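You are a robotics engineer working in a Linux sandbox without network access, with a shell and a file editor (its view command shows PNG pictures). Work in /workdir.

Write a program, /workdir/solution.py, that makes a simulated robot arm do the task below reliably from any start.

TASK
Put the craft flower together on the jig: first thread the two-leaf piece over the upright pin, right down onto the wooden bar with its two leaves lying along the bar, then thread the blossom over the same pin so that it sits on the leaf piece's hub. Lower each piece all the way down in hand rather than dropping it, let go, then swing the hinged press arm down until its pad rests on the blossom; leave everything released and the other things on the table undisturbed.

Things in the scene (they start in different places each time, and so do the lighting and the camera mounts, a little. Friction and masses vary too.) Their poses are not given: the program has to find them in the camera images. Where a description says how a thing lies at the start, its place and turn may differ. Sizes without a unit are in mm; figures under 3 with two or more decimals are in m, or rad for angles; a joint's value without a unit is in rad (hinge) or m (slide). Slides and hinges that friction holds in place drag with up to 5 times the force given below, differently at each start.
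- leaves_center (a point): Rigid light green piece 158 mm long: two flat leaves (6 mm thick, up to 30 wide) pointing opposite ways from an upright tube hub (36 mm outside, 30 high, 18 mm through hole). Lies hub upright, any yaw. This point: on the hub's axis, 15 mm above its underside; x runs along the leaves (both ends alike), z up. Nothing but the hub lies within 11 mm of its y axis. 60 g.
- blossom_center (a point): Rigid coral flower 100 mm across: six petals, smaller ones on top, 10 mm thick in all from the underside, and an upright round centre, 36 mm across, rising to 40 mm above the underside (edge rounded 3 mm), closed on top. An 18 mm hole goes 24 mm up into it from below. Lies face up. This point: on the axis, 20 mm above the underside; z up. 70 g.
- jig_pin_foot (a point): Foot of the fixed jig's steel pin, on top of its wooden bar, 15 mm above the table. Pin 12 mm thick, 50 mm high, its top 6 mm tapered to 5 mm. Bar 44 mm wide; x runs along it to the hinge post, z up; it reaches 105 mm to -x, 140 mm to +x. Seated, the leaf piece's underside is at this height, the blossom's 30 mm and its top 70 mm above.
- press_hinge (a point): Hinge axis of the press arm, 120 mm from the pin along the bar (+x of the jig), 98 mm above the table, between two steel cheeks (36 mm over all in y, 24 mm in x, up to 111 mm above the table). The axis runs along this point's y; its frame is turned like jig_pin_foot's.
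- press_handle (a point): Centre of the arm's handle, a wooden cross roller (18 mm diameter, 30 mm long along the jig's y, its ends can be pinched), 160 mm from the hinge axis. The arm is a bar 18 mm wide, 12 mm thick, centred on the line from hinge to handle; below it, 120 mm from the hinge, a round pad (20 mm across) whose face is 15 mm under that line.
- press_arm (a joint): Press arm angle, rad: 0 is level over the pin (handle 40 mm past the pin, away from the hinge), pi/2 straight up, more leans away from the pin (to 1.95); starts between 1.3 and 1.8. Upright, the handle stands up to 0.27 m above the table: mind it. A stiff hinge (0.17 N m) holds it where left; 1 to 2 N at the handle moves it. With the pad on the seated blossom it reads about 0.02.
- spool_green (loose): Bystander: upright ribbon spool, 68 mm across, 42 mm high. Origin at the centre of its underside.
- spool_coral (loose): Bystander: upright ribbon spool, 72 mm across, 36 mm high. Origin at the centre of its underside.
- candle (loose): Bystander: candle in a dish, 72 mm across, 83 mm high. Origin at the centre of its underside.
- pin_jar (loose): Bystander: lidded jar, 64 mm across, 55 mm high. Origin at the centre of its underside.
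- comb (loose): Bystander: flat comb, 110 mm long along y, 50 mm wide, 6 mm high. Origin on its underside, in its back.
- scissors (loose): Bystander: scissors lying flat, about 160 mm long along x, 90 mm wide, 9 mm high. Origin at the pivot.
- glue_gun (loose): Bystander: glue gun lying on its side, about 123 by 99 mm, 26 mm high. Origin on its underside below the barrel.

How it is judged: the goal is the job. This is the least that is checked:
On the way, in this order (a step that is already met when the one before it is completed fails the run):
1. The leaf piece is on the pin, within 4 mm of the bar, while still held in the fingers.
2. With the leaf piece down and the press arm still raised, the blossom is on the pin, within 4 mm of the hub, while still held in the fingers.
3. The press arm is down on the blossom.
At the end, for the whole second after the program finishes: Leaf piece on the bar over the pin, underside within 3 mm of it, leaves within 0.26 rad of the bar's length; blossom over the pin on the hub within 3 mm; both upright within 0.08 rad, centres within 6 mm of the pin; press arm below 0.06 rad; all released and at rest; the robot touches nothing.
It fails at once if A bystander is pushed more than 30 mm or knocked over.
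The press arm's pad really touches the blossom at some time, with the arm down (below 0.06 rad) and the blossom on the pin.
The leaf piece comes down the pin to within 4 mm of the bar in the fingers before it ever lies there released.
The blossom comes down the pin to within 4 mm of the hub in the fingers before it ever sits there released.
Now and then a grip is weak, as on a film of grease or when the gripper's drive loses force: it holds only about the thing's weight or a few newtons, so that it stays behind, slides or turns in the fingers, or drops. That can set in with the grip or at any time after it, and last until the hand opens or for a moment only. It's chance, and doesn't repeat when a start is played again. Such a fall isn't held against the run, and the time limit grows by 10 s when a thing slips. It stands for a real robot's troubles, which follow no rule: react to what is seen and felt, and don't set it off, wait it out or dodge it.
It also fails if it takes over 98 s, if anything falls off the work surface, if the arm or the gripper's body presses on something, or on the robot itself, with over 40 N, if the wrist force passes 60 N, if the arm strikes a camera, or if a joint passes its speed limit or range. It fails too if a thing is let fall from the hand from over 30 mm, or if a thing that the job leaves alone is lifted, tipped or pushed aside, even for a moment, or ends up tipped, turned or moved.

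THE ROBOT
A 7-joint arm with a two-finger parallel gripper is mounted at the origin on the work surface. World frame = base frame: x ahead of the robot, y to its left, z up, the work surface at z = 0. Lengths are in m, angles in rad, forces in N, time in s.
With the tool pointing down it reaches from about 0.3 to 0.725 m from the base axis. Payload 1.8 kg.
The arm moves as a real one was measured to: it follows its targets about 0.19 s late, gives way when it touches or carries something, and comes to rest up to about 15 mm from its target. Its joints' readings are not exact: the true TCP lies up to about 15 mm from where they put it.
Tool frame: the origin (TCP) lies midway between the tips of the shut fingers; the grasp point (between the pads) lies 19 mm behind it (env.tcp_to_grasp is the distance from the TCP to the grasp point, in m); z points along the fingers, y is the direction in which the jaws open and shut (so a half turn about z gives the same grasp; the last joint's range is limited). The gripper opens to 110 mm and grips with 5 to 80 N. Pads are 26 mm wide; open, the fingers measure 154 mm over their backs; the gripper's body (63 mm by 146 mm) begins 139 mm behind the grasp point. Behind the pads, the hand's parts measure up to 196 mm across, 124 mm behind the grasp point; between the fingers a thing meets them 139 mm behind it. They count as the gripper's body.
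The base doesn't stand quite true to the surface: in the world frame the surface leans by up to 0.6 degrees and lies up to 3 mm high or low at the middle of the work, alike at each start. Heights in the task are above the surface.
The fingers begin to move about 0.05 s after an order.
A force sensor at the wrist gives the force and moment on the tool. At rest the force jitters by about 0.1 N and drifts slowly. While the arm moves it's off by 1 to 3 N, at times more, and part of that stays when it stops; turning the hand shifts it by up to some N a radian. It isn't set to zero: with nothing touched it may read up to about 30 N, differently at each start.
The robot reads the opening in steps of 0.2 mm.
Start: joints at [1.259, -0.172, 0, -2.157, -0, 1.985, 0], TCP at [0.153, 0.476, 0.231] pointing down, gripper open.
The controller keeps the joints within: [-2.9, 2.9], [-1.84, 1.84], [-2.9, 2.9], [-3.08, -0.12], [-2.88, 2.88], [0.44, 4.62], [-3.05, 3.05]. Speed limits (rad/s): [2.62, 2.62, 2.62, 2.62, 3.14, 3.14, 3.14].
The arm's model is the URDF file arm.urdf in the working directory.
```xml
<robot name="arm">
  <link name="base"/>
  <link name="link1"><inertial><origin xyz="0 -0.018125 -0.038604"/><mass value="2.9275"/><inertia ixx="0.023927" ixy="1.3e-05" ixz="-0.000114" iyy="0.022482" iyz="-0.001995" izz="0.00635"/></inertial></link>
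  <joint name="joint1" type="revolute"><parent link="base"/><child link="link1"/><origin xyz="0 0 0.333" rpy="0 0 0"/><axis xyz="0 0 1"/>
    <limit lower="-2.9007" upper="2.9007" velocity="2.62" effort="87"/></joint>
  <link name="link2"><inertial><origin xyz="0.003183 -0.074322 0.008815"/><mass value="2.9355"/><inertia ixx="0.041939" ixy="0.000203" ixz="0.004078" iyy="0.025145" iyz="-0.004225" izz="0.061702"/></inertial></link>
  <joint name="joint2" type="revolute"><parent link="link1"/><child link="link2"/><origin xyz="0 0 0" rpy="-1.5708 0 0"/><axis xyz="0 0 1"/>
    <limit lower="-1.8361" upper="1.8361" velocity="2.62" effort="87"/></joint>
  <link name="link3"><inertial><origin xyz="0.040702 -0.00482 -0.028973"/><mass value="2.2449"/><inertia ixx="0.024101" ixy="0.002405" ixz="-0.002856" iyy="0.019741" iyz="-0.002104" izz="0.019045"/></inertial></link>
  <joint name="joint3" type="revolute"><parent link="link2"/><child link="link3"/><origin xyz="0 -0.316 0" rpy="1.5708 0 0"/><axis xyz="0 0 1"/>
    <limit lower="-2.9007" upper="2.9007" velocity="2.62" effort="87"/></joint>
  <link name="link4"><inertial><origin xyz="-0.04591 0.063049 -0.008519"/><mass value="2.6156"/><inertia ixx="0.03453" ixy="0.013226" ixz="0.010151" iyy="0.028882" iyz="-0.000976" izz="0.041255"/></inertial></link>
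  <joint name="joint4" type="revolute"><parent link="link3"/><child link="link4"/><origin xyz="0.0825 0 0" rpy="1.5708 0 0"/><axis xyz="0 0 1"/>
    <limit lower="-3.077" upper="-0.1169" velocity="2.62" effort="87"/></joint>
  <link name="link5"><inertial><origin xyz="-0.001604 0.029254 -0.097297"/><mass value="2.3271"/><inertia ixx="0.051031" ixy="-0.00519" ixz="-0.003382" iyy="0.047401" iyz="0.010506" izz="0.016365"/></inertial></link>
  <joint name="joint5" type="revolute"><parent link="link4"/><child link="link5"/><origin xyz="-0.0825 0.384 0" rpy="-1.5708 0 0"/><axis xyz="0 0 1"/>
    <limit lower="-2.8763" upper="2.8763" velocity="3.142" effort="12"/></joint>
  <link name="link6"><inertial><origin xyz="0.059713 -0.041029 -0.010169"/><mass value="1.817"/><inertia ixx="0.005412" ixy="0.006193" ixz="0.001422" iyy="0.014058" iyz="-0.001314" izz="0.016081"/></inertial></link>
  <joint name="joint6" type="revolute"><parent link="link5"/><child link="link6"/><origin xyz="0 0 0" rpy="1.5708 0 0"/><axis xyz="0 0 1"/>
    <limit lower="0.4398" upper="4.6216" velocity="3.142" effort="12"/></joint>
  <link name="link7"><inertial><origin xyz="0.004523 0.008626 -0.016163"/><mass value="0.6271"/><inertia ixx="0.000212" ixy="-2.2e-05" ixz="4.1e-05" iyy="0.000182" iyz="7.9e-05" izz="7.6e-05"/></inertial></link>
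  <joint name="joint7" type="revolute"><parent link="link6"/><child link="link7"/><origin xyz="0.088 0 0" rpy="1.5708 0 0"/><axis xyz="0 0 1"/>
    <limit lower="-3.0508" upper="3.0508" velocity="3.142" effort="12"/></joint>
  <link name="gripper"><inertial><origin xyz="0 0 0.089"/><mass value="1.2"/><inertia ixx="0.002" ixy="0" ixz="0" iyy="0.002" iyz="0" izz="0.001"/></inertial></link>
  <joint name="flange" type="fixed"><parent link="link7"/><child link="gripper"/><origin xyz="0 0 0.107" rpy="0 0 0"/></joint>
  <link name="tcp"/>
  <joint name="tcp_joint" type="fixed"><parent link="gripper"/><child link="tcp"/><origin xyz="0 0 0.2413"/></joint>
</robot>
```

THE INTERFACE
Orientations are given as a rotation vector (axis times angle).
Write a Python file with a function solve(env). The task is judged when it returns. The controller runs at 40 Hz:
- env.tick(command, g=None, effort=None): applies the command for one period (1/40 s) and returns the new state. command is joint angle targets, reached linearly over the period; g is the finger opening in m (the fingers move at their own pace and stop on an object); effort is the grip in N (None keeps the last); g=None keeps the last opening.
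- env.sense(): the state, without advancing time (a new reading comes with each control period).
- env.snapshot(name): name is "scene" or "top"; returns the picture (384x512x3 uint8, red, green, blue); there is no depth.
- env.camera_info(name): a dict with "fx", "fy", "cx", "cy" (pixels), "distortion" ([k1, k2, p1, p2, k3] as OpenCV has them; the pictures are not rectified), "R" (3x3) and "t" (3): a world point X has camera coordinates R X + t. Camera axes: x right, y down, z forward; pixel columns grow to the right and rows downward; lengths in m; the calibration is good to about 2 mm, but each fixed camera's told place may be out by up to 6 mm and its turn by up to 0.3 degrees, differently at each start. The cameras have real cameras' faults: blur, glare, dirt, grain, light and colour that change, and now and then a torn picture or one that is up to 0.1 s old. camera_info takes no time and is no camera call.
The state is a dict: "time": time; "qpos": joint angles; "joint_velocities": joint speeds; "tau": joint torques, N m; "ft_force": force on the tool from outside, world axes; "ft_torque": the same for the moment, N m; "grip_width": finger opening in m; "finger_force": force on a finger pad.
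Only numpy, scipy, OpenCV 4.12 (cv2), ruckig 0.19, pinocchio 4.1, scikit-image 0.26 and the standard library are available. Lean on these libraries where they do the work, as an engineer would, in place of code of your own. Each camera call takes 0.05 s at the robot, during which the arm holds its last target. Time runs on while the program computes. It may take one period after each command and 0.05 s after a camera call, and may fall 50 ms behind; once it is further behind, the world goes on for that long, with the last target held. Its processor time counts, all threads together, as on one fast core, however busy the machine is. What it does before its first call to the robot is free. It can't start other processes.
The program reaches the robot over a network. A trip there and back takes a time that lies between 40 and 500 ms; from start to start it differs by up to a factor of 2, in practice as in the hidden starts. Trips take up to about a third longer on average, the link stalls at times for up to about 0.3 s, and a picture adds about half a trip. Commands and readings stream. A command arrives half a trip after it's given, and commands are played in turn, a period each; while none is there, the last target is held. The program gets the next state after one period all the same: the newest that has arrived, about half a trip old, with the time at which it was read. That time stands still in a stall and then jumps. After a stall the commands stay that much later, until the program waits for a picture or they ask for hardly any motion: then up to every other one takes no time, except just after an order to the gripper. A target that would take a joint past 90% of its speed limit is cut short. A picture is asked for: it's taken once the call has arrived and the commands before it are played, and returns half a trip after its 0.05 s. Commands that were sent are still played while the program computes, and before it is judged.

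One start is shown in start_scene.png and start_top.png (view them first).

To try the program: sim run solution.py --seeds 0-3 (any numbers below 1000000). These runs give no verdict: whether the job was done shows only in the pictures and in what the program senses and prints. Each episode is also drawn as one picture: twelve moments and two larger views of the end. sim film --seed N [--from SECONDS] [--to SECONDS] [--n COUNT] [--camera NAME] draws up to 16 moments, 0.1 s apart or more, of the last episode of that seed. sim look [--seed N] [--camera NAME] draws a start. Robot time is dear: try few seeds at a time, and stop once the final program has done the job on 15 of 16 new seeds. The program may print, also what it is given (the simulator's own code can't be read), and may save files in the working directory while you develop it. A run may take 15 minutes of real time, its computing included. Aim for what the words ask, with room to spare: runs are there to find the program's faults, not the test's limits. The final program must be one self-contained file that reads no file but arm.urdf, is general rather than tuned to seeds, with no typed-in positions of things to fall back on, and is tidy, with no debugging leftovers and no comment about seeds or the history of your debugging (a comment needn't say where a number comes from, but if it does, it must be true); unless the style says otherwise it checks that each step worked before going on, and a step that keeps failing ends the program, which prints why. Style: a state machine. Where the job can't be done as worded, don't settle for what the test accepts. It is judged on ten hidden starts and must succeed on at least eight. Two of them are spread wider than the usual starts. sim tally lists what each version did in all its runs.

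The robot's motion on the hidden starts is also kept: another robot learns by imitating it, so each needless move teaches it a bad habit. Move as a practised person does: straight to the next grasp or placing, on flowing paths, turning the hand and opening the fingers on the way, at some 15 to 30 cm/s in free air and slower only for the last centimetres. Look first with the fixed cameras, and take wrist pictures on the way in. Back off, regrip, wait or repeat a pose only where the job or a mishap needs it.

View /workdir/start_scene.png

View /workdir/start_top.png

```bash
cd /workdir; ls -la; sim --help; sim run --help; sim look --help; sim film --help; nproc; python3 -V
```

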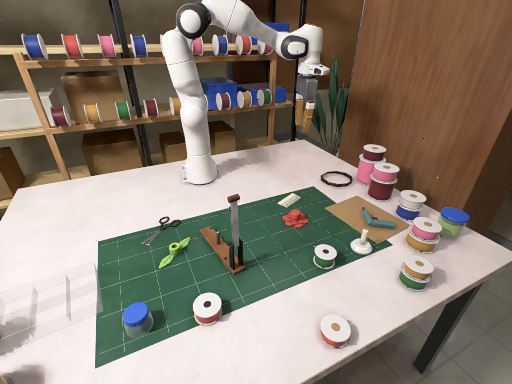

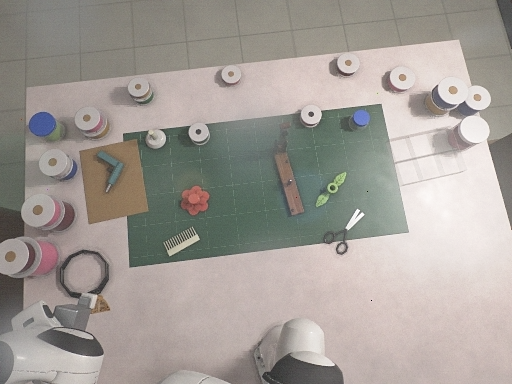

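```text
total 548
drwxr-xr-x  3 agent agent   4096 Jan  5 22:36 .
drwxr-xr-x 23 root  root    4096 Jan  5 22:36 ..
-rw-r--r--  1 agent agent   3548 Jan  1  1970 arm.urdf
drwxr-xr-x  2 agent agent   4096 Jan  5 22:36 pics
-rw-r--r--  1 agent agent 246790 Jan  1  1970 start_scene.png
-rw-r--r--  1 agent agent 291902 Jan  1  1970 start_top.png
usage: sim [-h] {run,look,film,tally} ...

positional arguments:
  {run,look,film,tally}

options:
  -h, --help            show this help message and exit
usage: sim run [-h] [--seeds SEEDS] [--film] program

positional arguments:
  program

options:
  -h, --help     show this help message and exit
  --seeds SEEDS
  --film
usage: sim look [-h] [--seed SEED] [--camera CAMERA]

options:
  -h, --help       show this help message and exit
  --seed SEED
  --camera CAMERA
usage: sim film [-h] [--seed SEED] [--from START] [--to STOP] [--n N]
                [--camera CAMERA]

options:
  -h, --help       show this help message and exit
  --seed SEED
  --from START
  --to STOP
  --n N
  --camera CAMERA
4
Python 3.13.15
```

```bash
cd /workdir; sim tally; for s in 1 2 3; do sim look --seed $s; done; ls pics; cat arm.urdf | head -5; python3 -c "import cv2,scipy,pinocchio,ruckig,skimage;print('ok')"; pip list 2>/dev/null
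```

```bash
cd /workdir; mkdir -p dev data; python3 -c "
import cv2,numpy as np
a=cv2.imread('start_scene.png')[170:300,130:330];b=cv2.imread('start_top.png')[110:240,170:370]
cv2.imwrite('dev/z.png',cv2.resize(np.vstack([a,b]),None,fx=6,fy=6,interpolation=cv2.INTER_CUBIC))"
```

View /workdir/dev/z.png

```text
no runs yet
picture: /workdir/pics/look_1.png
picture: /workdir/pics/look_2.png
picture: /workdir/pics/look_3.png
look_1.png
look_2.png
look_3.png
<robot name="arm">
  <link name="base"/>
  <link name="link1"><inertial><origin xyz="0 -0.018125 -0.038604"/><mass value="2.9275"/><inertia ixx="0.023927" ixy="1.3e-05" ixz="-0.000114" iyy="0.022482" iyz="-0.001995" izz="0.00635"/></inertial></link>
  <joint name="joint1" type="revolute"><parent link="base"/><child link="link1"/><origin xyz="0 0 0.333" rpy="0 0 0"/><axis xyz="0 0 1"/>
    <limit lower="-2.9007" upper="2.9007" velocity="2.62" effort="87"/></joint>
ok
```

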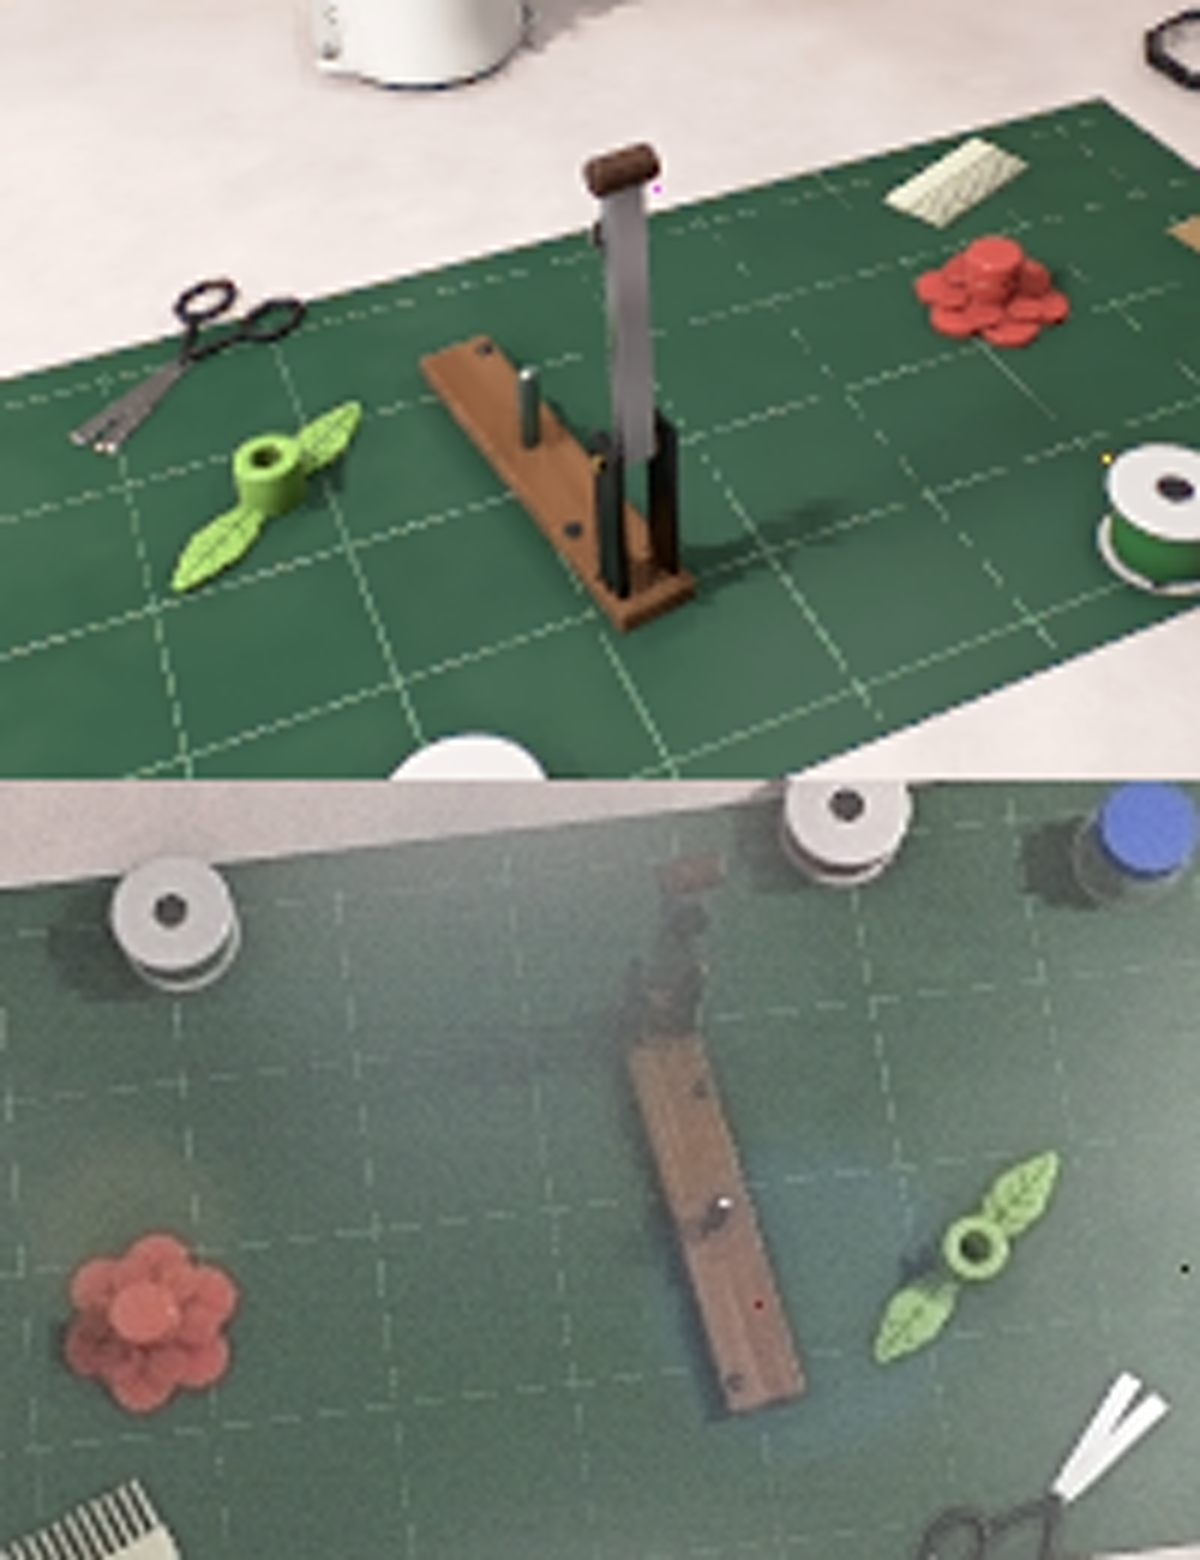

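View /workdir/pics/look_1.png

View /workdir/pics/look_2.png

View /workdir/pics/look_3.png

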